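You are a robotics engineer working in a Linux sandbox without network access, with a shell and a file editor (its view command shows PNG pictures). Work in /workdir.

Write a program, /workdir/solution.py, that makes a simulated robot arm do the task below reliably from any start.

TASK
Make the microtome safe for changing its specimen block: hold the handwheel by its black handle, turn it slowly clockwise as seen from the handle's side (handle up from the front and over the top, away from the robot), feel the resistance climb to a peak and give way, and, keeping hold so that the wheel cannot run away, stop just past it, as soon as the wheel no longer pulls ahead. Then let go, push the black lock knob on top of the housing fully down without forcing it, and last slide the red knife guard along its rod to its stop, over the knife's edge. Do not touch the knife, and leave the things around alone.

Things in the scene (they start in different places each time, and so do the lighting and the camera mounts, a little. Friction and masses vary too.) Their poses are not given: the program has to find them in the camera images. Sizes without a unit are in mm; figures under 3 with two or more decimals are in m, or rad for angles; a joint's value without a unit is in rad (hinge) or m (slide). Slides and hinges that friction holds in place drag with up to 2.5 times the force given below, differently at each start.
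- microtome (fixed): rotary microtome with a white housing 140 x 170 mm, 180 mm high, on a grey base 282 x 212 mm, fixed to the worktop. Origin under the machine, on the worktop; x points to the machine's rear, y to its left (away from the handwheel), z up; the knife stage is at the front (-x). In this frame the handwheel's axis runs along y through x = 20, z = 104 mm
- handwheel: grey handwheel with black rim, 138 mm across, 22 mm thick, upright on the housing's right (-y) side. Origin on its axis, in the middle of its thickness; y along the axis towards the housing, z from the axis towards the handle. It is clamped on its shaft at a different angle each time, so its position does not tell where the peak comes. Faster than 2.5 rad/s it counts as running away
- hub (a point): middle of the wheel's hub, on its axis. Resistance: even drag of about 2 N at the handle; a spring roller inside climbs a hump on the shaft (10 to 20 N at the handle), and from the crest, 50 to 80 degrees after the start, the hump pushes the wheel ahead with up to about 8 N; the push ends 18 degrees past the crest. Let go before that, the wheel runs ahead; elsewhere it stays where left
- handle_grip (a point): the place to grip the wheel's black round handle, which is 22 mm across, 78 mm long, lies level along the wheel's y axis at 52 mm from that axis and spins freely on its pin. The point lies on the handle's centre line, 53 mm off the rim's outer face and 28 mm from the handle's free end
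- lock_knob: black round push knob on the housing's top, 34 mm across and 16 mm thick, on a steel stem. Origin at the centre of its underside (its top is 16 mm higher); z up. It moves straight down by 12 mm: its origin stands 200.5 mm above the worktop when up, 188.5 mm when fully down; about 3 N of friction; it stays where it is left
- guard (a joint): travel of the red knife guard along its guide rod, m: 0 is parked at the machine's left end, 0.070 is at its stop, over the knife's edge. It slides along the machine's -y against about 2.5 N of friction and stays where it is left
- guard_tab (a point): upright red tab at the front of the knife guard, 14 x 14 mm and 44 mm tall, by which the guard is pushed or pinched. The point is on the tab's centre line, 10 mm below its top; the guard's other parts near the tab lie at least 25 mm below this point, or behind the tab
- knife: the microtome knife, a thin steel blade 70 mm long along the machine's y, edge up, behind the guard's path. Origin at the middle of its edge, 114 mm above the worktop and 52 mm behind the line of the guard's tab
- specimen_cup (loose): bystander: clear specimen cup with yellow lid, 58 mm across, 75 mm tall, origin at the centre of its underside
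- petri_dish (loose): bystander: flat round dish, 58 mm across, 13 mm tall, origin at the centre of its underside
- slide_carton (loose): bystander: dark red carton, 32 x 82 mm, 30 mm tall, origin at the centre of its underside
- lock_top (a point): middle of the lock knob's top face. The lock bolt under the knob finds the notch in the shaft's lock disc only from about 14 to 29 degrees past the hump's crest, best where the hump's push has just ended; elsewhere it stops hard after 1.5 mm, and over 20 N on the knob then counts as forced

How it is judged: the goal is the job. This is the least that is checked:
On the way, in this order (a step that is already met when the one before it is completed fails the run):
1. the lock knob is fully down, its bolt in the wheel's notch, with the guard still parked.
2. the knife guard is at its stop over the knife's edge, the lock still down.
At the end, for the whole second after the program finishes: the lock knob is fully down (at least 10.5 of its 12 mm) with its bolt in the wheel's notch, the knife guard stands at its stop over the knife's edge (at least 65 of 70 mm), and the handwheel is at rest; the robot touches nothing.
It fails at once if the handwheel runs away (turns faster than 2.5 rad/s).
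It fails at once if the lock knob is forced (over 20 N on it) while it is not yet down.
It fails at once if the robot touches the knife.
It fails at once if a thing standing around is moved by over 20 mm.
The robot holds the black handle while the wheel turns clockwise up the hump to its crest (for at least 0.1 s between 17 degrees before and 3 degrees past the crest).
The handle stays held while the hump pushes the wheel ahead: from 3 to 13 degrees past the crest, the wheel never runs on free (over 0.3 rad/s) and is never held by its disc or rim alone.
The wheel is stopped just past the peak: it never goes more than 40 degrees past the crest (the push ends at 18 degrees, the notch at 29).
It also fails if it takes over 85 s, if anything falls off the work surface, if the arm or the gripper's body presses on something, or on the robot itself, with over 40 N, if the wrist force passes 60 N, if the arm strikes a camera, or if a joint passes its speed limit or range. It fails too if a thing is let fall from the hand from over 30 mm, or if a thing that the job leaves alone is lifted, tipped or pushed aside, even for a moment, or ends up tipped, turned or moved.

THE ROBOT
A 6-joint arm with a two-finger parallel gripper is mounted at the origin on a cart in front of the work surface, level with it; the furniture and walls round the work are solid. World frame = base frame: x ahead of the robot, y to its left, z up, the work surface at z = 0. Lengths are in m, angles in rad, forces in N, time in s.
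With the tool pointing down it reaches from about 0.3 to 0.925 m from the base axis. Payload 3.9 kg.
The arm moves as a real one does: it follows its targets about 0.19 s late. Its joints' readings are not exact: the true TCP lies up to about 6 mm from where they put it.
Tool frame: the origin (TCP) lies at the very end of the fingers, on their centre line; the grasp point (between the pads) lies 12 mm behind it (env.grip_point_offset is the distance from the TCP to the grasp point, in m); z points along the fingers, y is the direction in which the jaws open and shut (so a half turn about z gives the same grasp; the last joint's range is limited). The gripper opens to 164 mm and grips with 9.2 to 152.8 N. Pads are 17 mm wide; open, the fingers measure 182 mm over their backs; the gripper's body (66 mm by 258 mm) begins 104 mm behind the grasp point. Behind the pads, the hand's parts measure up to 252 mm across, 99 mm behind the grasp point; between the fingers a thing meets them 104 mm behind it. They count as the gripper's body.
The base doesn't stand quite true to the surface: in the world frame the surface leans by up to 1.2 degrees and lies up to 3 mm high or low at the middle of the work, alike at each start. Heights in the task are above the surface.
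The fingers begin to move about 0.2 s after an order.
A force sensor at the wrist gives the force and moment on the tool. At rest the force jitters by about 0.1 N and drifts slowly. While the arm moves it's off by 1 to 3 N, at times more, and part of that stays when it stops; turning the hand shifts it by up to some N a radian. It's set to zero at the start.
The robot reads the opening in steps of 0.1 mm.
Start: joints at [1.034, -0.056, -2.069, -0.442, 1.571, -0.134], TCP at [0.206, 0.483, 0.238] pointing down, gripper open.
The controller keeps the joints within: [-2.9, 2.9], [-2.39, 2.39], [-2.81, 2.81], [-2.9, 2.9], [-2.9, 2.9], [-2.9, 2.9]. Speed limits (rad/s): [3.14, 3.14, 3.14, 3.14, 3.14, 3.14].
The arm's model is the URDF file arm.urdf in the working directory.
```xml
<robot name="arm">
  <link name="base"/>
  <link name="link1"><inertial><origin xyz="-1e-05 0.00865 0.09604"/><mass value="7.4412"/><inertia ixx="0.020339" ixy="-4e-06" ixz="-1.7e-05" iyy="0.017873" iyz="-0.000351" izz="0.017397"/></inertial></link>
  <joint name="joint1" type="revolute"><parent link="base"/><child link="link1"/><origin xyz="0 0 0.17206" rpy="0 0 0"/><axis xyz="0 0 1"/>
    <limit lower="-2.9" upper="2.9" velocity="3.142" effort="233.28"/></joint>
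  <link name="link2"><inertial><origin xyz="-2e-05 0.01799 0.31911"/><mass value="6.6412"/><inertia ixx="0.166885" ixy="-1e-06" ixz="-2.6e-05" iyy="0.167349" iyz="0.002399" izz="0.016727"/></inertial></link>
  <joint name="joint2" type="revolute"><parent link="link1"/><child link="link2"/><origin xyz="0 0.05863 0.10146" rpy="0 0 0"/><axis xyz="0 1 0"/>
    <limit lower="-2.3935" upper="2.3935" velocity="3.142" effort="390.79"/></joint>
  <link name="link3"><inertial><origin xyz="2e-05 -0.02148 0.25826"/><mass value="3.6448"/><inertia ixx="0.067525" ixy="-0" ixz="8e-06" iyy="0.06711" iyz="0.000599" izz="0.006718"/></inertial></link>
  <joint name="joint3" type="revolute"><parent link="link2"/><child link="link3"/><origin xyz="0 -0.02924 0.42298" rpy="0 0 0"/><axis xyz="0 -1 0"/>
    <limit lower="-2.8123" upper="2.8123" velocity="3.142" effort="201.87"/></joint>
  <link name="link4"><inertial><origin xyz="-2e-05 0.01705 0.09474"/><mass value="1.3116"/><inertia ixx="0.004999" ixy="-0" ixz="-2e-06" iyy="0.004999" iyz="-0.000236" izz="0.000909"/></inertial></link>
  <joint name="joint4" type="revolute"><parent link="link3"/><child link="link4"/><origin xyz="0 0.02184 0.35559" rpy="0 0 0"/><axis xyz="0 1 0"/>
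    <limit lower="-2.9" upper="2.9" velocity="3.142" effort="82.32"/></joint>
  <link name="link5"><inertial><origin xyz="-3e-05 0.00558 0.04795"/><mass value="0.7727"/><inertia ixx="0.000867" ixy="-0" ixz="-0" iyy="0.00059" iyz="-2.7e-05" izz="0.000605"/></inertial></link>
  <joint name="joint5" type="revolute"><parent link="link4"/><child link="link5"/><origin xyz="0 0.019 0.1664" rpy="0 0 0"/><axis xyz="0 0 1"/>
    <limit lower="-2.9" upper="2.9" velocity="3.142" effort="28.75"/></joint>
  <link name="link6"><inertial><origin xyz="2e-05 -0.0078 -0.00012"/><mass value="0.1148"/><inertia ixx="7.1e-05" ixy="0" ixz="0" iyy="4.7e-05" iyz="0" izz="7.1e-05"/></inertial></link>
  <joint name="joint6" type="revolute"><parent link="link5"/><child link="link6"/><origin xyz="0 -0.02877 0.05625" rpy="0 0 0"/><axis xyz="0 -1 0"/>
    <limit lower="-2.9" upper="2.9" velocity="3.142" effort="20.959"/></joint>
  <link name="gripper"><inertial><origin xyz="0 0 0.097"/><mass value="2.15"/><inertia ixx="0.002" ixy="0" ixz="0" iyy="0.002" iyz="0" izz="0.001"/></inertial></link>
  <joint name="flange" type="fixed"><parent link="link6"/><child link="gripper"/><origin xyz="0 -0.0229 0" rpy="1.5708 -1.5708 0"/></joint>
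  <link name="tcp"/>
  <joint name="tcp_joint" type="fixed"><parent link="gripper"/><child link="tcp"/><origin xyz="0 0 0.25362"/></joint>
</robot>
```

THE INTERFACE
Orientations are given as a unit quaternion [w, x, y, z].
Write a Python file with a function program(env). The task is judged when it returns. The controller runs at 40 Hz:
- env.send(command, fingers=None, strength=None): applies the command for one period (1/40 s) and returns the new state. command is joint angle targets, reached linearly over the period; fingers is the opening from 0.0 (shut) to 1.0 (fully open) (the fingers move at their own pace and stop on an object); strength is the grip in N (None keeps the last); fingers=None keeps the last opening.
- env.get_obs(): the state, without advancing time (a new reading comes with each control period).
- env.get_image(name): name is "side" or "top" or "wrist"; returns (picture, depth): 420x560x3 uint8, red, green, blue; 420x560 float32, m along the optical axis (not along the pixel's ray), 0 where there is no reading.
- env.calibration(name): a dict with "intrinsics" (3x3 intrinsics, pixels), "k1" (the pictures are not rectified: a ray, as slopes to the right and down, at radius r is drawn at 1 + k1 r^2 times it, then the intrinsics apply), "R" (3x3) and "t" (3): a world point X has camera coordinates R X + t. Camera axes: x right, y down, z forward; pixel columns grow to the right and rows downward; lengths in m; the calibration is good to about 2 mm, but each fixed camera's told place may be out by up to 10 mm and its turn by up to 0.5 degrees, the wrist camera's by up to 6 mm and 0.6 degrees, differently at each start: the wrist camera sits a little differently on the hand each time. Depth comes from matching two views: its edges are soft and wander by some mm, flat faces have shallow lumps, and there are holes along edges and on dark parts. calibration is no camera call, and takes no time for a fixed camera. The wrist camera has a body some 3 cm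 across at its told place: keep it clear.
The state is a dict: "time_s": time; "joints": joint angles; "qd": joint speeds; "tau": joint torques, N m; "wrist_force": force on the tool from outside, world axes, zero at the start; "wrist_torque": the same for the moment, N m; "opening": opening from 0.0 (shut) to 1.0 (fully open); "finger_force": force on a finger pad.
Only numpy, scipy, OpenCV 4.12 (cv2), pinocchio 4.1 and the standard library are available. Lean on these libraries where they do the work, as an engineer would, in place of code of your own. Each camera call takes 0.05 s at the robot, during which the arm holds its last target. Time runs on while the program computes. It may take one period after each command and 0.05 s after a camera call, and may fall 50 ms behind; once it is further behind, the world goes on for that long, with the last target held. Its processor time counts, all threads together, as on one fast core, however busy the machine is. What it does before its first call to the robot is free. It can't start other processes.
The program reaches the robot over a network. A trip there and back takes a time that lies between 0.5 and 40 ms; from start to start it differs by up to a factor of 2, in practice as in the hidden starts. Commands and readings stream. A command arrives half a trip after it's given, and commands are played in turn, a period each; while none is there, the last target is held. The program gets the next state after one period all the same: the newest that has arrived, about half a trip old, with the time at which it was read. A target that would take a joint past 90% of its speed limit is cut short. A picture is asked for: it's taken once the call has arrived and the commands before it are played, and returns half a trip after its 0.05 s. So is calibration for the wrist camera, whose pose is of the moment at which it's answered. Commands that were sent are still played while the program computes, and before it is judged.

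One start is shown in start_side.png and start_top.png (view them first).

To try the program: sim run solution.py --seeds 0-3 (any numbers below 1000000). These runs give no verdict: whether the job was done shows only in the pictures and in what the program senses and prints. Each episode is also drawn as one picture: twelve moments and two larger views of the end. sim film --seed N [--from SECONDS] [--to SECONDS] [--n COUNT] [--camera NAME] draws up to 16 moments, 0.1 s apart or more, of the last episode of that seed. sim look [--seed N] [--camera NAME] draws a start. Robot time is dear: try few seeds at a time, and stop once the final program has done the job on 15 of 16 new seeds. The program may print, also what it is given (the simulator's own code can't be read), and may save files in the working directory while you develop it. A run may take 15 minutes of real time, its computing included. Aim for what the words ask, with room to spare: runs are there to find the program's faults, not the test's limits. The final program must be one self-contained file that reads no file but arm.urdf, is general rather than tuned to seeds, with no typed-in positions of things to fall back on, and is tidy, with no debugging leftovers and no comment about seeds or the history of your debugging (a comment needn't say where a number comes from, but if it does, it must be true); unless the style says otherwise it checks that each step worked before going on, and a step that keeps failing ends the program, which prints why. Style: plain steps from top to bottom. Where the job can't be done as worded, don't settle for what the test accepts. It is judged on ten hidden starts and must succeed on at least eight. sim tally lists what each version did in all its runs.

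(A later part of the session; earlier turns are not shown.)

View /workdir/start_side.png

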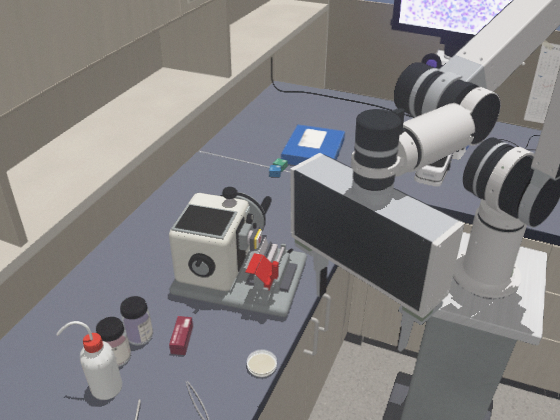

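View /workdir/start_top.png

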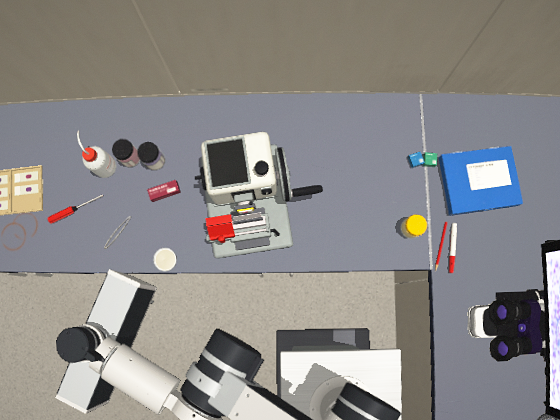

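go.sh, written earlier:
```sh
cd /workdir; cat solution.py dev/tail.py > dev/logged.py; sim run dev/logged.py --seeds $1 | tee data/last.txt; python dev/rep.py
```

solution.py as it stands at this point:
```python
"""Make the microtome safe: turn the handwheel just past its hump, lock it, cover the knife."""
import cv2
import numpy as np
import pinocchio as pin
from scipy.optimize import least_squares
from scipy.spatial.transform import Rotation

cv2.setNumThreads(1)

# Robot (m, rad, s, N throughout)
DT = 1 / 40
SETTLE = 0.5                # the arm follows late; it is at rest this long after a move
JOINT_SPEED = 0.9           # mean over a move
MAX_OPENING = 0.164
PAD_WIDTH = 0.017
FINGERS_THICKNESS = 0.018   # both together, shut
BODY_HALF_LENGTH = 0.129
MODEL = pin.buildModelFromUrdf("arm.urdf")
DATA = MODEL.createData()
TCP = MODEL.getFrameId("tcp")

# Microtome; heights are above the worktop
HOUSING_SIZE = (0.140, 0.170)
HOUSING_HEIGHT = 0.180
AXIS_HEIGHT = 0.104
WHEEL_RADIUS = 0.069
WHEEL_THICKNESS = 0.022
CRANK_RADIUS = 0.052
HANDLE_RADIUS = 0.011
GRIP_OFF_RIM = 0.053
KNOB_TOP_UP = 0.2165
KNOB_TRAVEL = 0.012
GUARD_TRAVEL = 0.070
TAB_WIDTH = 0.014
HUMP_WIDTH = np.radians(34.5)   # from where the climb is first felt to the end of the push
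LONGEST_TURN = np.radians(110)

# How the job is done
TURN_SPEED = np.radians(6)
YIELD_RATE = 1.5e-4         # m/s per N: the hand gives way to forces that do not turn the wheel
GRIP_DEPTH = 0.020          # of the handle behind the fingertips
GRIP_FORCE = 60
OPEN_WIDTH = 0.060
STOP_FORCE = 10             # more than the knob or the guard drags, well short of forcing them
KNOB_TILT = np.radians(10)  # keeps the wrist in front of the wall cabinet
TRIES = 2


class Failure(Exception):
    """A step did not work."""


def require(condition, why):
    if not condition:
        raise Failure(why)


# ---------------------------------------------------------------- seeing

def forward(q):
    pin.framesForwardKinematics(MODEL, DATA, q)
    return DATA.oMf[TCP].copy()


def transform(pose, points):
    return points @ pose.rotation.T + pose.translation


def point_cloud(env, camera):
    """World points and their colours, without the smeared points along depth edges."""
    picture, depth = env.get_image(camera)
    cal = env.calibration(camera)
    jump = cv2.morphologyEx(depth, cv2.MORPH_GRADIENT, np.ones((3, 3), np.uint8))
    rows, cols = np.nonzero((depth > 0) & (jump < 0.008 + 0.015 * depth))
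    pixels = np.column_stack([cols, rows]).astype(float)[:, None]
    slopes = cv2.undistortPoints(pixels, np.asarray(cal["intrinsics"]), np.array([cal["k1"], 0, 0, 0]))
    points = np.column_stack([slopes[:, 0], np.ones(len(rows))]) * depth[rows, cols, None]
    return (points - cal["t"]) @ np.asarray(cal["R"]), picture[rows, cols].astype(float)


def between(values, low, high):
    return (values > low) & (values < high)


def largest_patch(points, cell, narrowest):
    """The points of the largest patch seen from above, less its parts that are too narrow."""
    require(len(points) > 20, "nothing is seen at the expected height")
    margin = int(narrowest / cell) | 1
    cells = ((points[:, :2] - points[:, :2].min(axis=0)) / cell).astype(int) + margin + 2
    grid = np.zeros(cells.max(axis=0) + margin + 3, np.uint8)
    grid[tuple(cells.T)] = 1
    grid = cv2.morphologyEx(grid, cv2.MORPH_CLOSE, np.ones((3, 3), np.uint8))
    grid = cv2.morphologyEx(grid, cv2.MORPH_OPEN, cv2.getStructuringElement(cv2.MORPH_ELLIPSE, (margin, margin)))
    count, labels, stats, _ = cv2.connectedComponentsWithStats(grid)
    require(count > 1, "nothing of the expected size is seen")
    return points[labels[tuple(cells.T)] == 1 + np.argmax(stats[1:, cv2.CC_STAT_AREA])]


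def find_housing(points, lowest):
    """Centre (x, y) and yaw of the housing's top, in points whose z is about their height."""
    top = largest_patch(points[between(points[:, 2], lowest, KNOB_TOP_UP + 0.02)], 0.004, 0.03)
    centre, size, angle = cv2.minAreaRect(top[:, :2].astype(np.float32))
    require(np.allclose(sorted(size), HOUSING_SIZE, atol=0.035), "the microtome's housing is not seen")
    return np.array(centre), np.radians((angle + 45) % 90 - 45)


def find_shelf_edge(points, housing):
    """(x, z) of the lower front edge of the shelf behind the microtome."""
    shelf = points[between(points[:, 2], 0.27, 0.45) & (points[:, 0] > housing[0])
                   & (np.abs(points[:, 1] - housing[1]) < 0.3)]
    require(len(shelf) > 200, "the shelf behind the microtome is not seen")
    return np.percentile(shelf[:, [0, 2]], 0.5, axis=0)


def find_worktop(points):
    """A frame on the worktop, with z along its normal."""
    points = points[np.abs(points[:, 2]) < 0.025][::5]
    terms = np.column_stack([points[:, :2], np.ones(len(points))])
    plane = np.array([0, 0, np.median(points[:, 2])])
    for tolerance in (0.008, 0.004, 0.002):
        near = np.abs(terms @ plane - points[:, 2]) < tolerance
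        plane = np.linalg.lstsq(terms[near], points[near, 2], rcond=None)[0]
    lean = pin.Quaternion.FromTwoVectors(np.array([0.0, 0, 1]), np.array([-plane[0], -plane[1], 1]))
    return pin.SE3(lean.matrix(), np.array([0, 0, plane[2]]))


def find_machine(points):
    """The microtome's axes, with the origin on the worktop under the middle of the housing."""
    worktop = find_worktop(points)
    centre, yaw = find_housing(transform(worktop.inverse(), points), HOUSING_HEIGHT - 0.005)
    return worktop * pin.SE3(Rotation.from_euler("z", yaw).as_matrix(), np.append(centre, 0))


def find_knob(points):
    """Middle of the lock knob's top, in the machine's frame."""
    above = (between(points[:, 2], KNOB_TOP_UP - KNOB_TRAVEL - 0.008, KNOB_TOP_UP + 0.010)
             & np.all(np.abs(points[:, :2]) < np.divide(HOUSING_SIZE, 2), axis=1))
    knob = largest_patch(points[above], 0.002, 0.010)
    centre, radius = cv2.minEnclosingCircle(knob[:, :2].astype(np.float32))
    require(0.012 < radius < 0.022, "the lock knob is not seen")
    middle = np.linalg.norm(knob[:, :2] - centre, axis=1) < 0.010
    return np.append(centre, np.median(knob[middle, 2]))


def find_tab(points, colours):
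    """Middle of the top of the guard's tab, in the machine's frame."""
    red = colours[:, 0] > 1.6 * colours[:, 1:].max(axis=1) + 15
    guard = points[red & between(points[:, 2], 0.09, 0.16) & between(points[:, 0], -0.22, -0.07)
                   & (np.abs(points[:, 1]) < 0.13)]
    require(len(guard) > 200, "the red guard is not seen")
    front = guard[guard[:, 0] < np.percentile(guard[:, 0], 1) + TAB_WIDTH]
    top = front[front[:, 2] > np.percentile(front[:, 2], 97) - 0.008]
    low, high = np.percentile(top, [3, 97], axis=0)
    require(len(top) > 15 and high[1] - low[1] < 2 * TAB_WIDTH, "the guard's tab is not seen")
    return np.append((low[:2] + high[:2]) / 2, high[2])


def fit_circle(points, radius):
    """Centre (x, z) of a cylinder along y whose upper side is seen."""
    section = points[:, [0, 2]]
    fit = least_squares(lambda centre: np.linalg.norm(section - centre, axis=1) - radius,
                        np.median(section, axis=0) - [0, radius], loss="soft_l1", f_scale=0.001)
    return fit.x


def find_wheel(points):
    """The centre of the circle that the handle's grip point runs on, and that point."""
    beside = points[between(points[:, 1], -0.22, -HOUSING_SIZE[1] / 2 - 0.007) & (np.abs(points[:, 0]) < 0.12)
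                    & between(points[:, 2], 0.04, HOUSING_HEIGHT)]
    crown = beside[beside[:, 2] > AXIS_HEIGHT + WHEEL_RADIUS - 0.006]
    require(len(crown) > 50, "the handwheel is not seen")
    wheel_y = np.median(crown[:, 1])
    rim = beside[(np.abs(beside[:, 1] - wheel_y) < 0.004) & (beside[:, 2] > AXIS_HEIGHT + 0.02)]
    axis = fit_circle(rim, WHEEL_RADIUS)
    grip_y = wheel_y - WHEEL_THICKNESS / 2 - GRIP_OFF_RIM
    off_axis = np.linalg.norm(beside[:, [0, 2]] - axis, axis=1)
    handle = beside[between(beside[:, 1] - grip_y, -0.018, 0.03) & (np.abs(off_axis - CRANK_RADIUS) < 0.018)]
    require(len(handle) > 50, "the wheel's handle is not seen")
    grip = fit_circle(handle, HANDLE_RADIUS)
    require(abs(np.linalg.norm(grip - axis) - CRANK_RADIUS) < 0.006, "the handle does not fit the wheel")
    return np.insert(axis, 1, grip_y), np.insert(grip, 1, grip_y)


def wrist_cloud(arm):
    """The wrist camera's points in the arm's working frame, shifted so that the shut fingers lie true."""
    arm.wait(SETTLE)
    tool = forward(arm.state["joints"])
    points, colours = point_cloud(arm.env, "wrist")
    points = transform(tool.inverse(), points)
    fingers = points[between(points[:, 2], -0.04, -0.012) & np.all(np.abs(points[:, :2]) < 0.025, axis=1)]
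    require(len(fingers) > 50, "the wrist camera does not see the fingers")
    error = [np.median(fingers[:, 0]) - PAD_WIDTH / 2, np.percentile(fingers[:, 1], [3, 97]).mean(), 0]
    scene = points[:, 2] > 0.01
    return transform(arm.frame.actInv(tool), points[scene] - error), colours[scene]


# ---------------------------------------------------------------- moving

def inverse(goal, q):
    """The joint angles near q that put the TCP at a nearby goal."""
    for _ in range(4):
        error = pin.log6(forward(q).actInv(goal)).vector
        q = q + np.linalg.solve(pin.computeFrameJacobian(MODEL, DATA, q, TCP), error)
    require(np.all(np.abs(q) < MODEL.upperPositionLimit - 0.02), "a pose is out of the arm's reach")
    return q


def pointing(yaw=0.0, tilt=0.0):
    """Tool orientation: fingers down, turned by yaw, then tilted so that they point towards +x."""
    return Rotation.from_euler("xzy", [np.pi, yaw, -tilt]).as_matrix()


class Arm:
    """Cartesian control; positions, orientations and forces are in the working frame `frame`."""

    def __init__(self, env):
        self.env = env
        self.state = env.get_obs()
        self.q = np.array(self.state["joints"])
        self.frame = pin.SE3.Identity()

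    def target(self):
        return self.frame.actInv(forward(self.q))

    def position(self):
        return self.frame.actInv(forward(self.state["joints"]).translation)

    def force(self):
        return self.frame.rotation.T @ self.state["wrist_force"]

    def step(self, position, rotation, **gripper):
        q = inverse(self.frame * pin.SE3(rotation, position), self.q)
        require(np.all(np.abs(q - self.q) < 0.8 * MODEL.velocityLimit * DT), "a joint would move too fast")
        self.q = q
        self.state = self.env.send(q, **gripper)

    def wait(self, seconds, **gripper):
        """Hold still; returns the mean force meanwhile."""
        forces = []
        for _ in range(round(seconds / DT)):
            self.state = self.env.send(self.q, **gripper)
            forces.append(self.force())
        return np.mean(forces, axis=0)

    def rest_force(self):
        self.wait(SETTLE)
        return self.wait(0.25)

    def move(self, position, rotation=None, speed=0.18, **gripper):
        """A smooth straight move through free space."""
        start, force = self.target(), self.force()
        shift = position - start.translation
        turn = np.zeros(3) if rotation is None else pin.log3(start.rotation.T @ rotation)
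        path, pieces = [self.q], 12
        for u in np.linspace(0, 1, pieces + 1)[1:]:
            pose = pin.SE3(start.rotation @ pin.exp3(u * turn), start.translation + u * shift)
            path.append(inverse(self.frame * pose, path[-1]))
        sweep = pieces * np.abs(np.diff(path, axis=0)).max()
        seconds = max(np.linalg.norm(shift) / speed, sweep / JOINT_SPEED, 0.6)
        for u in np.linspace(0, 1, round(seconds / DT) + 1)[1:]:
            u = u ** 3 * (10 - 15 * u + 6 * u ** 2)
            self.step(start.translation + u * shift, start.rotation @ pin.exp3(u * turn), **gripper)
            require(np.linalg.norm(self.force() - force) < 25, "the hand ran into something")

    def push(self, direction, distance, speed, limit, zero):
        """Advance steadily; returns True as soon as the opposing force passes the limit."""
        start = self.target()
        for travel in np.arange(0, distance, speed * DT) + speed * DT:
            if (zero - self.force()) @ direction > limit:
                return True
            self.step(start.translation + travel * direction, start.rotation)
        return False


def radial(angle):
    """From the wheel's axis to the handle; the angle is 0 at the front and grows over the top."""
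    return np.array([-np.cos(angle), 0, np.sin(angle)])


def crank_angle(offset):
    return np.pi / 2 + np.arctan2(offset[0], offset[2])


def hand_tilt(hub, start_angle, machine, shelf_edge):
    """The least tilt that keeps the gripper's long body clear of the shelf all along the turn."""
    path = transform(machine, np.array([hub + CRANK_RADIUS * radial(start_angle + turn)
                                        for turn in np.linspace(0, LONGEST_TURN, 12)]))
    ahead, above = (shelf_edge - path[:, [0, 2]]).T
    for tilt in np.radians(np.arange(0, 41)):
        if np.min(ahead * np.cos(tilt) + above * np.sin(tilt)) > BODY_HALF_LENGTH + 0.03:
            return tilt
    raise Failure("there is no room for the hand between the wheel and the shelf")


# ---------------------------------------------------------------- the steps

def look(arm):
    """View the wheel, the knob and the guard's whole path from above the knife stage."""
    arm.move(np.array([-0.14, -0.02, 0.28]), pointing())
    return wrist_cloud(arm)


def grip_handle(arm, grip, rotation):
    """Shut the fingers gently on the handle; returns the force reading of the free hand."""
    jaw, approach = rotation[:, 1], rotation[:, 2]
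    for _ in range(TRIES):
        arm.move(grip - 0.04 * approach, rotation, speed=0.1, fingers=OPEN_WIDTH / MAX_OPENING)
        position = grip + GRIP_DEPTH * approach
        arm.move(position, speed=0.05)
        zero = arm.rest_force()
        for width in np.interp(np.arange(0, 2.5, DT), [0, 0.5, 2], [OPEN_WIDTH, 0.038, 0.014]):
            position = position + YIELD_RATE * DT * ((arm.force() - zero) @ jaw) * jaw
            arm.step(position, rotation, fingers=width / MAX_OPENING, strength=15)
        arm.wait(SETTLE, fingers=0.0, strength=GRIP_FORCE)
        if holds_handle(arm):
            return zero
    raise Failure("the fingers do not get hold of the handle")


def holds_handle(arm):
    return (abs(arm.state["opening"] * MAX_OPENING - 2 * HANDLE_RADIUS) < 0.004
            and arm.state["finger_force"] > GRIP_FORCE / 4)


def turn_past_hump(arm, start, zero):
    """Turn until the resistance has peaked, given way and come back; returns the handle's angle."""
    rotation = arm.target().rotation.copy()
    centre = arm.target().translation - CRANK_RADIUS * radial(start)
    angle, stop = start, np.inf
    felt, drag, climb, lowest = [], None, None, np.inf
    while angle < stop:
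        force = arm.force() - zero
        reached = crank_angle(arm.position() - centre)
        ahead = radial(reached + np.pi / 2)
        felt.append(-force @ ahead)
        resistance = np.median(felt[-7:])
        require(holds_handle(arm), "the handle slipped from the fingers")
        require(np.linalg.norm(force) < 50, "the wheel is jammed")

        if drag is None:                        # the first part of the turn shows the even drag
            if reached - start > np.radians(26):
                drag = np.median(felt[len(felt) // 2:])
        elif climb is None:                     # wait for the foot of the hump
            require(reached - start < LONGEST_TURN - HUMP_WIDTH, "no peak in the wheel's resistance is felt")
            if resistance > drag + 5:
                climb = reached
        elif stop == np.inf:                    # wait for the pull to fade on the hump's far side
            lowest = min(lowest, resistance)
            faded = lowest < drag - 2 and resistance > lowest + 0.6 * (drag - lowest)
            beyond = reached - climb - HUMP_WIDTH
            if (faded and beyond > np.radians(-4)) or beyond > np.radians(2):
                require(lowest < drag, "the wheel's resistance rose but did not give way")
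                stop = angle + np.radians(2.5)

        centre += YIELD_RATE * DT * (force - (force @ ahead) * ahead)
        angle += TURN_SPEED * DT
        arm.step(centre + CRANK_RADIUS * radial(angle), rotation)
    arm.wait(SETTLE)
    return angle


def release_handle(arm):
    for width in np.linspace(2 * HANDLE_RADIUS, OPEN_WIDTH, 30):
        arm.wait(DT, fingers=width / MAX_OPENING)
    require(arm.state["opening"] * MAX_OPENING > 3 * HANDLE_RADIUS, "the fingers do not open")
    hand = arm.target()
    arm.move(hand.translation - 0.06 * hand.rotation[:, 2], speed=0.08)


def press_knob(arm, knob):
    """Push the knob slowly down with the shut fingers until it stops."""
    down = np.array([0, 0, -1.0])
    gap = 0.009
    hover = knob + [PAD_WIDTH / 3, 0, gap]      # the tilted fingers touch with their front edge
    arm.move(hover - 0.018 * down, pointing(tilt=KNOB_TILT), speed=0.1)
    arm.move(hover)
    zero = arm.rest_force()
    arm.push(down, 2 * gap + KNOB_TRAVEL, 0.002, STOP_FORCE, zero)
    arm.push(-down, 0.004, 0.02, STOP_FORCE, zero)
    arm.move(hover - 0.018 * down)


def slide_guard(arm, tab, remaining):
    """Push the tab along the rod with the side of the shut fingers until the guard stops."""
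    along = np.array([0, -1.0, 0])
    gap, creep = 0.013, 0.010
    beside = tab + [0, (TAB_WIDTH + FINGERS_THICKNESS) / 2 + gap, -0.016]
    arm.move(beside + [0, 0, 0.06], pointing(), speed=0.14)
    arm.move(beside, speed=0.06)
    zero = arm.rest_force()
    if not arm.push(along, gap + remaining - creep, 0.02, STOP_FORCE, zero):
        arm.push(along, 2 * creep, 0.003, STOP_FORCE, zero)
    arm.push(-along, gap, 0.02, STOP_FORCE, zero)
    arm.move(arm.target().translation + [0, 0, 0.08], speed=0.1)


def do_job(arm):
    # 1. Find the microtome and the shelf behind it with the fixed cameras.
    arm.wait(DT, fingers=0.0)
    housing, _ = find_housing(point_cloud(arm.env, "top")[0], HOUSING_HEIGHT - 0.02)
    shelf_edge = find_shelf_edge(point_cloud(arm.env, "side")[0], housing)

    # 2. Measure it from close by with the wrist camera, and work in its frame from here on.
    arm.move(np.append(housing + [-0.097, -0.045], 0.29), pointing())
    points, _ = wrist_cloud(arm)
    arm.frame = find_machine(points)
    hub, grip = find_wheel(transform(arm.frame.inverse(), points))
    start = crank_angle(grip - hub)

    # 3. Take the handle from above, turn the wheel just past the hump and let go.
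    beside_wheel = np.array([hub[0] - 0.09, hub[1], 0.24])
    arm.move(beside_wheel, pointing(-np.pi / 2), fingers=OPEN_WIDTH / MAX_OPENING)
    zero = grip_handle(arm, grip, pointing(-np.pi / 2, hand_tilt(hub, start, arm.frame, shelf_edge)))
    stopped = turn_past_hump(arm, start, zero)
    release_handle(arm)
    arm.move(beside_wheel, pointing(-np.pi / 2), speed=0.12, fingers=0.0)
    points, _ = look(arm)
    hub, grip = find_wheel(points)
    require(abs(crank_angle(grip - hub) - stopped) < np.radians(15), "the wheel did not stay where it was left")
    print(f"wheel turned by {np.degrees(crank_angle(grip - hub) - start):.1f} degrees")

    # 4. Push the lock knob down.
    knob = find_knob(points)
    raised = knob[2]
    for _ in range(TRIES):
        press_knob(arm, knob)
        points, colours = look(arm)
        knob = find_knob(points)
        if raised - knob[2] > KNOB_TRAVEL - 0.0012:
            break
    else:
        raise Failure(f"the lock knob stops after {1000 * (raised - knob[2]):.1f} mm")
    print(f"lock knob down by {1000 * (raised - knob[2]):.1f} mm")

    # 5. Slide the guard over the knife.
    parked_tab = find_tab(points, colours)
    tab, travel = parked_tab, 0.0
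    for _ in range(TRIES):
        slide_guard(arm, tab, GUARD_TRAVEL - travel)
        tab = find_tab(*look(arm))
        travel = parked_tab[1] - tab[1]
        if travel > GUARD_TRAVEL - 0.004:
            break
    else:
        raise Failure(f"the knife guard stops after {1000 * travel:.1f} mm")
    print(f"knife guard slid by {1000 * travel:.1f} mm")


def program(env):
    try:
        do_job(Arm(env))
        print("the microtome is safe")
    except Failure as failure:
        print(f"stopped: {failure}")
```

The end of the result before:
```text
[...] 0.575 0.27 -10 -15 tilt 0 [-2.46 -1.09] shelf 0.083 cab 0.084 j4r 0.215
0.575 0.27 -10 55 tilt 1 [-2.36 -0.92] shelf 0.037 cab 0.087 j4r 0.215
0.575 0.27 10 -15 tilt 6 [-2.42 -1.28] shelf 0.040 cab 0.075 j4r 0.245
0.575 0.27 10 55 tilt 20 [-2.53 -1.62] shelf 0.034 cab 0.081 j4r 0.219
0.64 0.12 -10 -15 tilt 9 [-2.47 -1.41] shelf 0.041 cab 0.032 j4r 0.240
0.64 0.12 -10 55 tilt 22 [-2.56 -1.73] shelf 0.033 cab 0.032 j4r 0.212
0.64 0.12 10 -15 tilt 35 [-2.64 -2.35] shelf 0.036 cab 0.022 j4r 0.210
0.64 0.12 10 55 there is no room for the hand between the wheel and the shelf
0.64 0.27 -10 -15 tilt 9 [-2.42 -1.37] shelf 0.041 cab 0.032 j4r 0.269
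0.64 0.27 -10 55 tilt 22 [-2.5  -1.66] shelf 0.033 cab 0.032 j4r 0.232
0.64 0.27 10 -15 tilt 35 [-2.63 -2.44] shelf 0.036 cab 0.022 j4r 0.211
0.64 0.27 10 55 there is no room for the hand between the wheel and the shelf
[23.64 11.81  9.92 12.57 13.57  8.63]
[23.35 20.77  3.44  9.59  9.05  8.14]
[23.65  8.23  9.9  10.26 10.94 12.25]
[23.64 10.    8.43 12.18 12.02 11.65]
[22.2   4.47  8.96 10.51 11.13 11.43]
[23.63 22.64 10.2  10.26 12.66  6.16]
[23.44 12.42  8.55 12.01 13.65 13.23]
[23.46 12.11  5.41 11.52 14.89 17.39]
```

```bash
cd /workdir; python - <<'E'
s=open('solution.py').read()
a=s.index('    for tilt in np.radians(np.arange(0, 41))');b=s.index('\n\n# ---------------------------------------------------------------- the steps')
s=s[:a]+'''    tilts = np.radians(np.arange(0, 37))
    room = np.min(np.outer(np.cos(tilts), ahead) + np.outer(np.sin(tilts), above), axis=1) - BODY_HALF_LENGTH
    require(room.max() > 0.005, "there is no room for the hand between the wheel and the shelf")
    return tilts[np.argmax(np.minimum(room, SHELF_CLEARANCE))]
'''+s[b:]
s=s.replace("np.radians(110)","np.radians(106)").replace("TRIES = 2","SHELF_CLEARANCE = 0.025\nTRIES = 2")
open('solution.py','w').write(s)
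E
python dev/t3.py | grep '^0.64'; sh dev/go.sh 13-14
```

```text
0.64 0.12 -10 -15 tilt 6 [-2.42 -1.28] shelf 0.034 cab 0.032 j4r 0.240
0.64 0.12 -10 55 tilt 20 [-2.53 -1.63] shelf 0.028 cab 0.032 j4r 0.220
0.64 0.12 10 -15 tilt 30 [-2.59 -2.14] shelf 0.027 cab 0.022 j4r 0.225
0.64 0.12 10 55 tilt 36 [-2.59 -2.14] shelf 0.014 cab 0.022 j4r 0.226
0.64 0.27 -10 -15 tilt 6 [-2.38 -1.25] shelf 0.034 cab 0.032 j4r 0.277
0.64 0.27 -10 55 tilt 20 [-2.48 -1.57] shelf 0.028 cab 0.032 j4r 0.240
0.64 0.27 10 -15 tilt 30 [-2.59 -2.22] shelf 0.027 cab 0.022 j4r 0.226
0.64 0.27 10 55 tilt 36 [-2.59 -2.23] shelf 0.014 cab 0.022 j4r 0.228
seed 13: ran (62.78 s, 0.27 s of it while the program computed)
  peaks (forces smoothed over 0.04 s; joint_speed as a share of its limit): {'wrist_N': 22.54, 'joint_speed': 0.52}
  printed:
    wheel turned by 97.0 degrees
    lock knob down by 12.1 mm
    knife guard slid by 68.5 mm
    the microtome is safe
    log 040224
seed 14: ran (59.53 s, 0.28 s of it while the program computed)
  peaks (forces smoothed over 0.04 s; joint_speed as a share of its limit): {'wrist_N': 24.28, 'joint_speed': 0.5}
  printed:
    wheel turned by 84.7 degrees
    lock knob down by 12.0 mm
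    knife guard slid by 69.3 mm
    the microtome is safe
    log 638210
seed 13 drawn, picture: /workdir/pics/film_25_13.png
seed 14 drawn, picture: /workdir/pics/film_25_14.png
2 run
seed 13 start 36 tilt 21 climb +53 end-climb 35.9 drag 4.1 peak 22.9 low -5.8 vmax 0.39 press_knob 15.8N slide_guard 16.7N q3min -2.55
seed 14 start 22 tilt 23 climb +40 end-climb 36.3 drag 3.8 peak 22.7 low -4.6 vmax 0.89 press_knob 15.5N slide_guard 11.3N q3min -2.55
```

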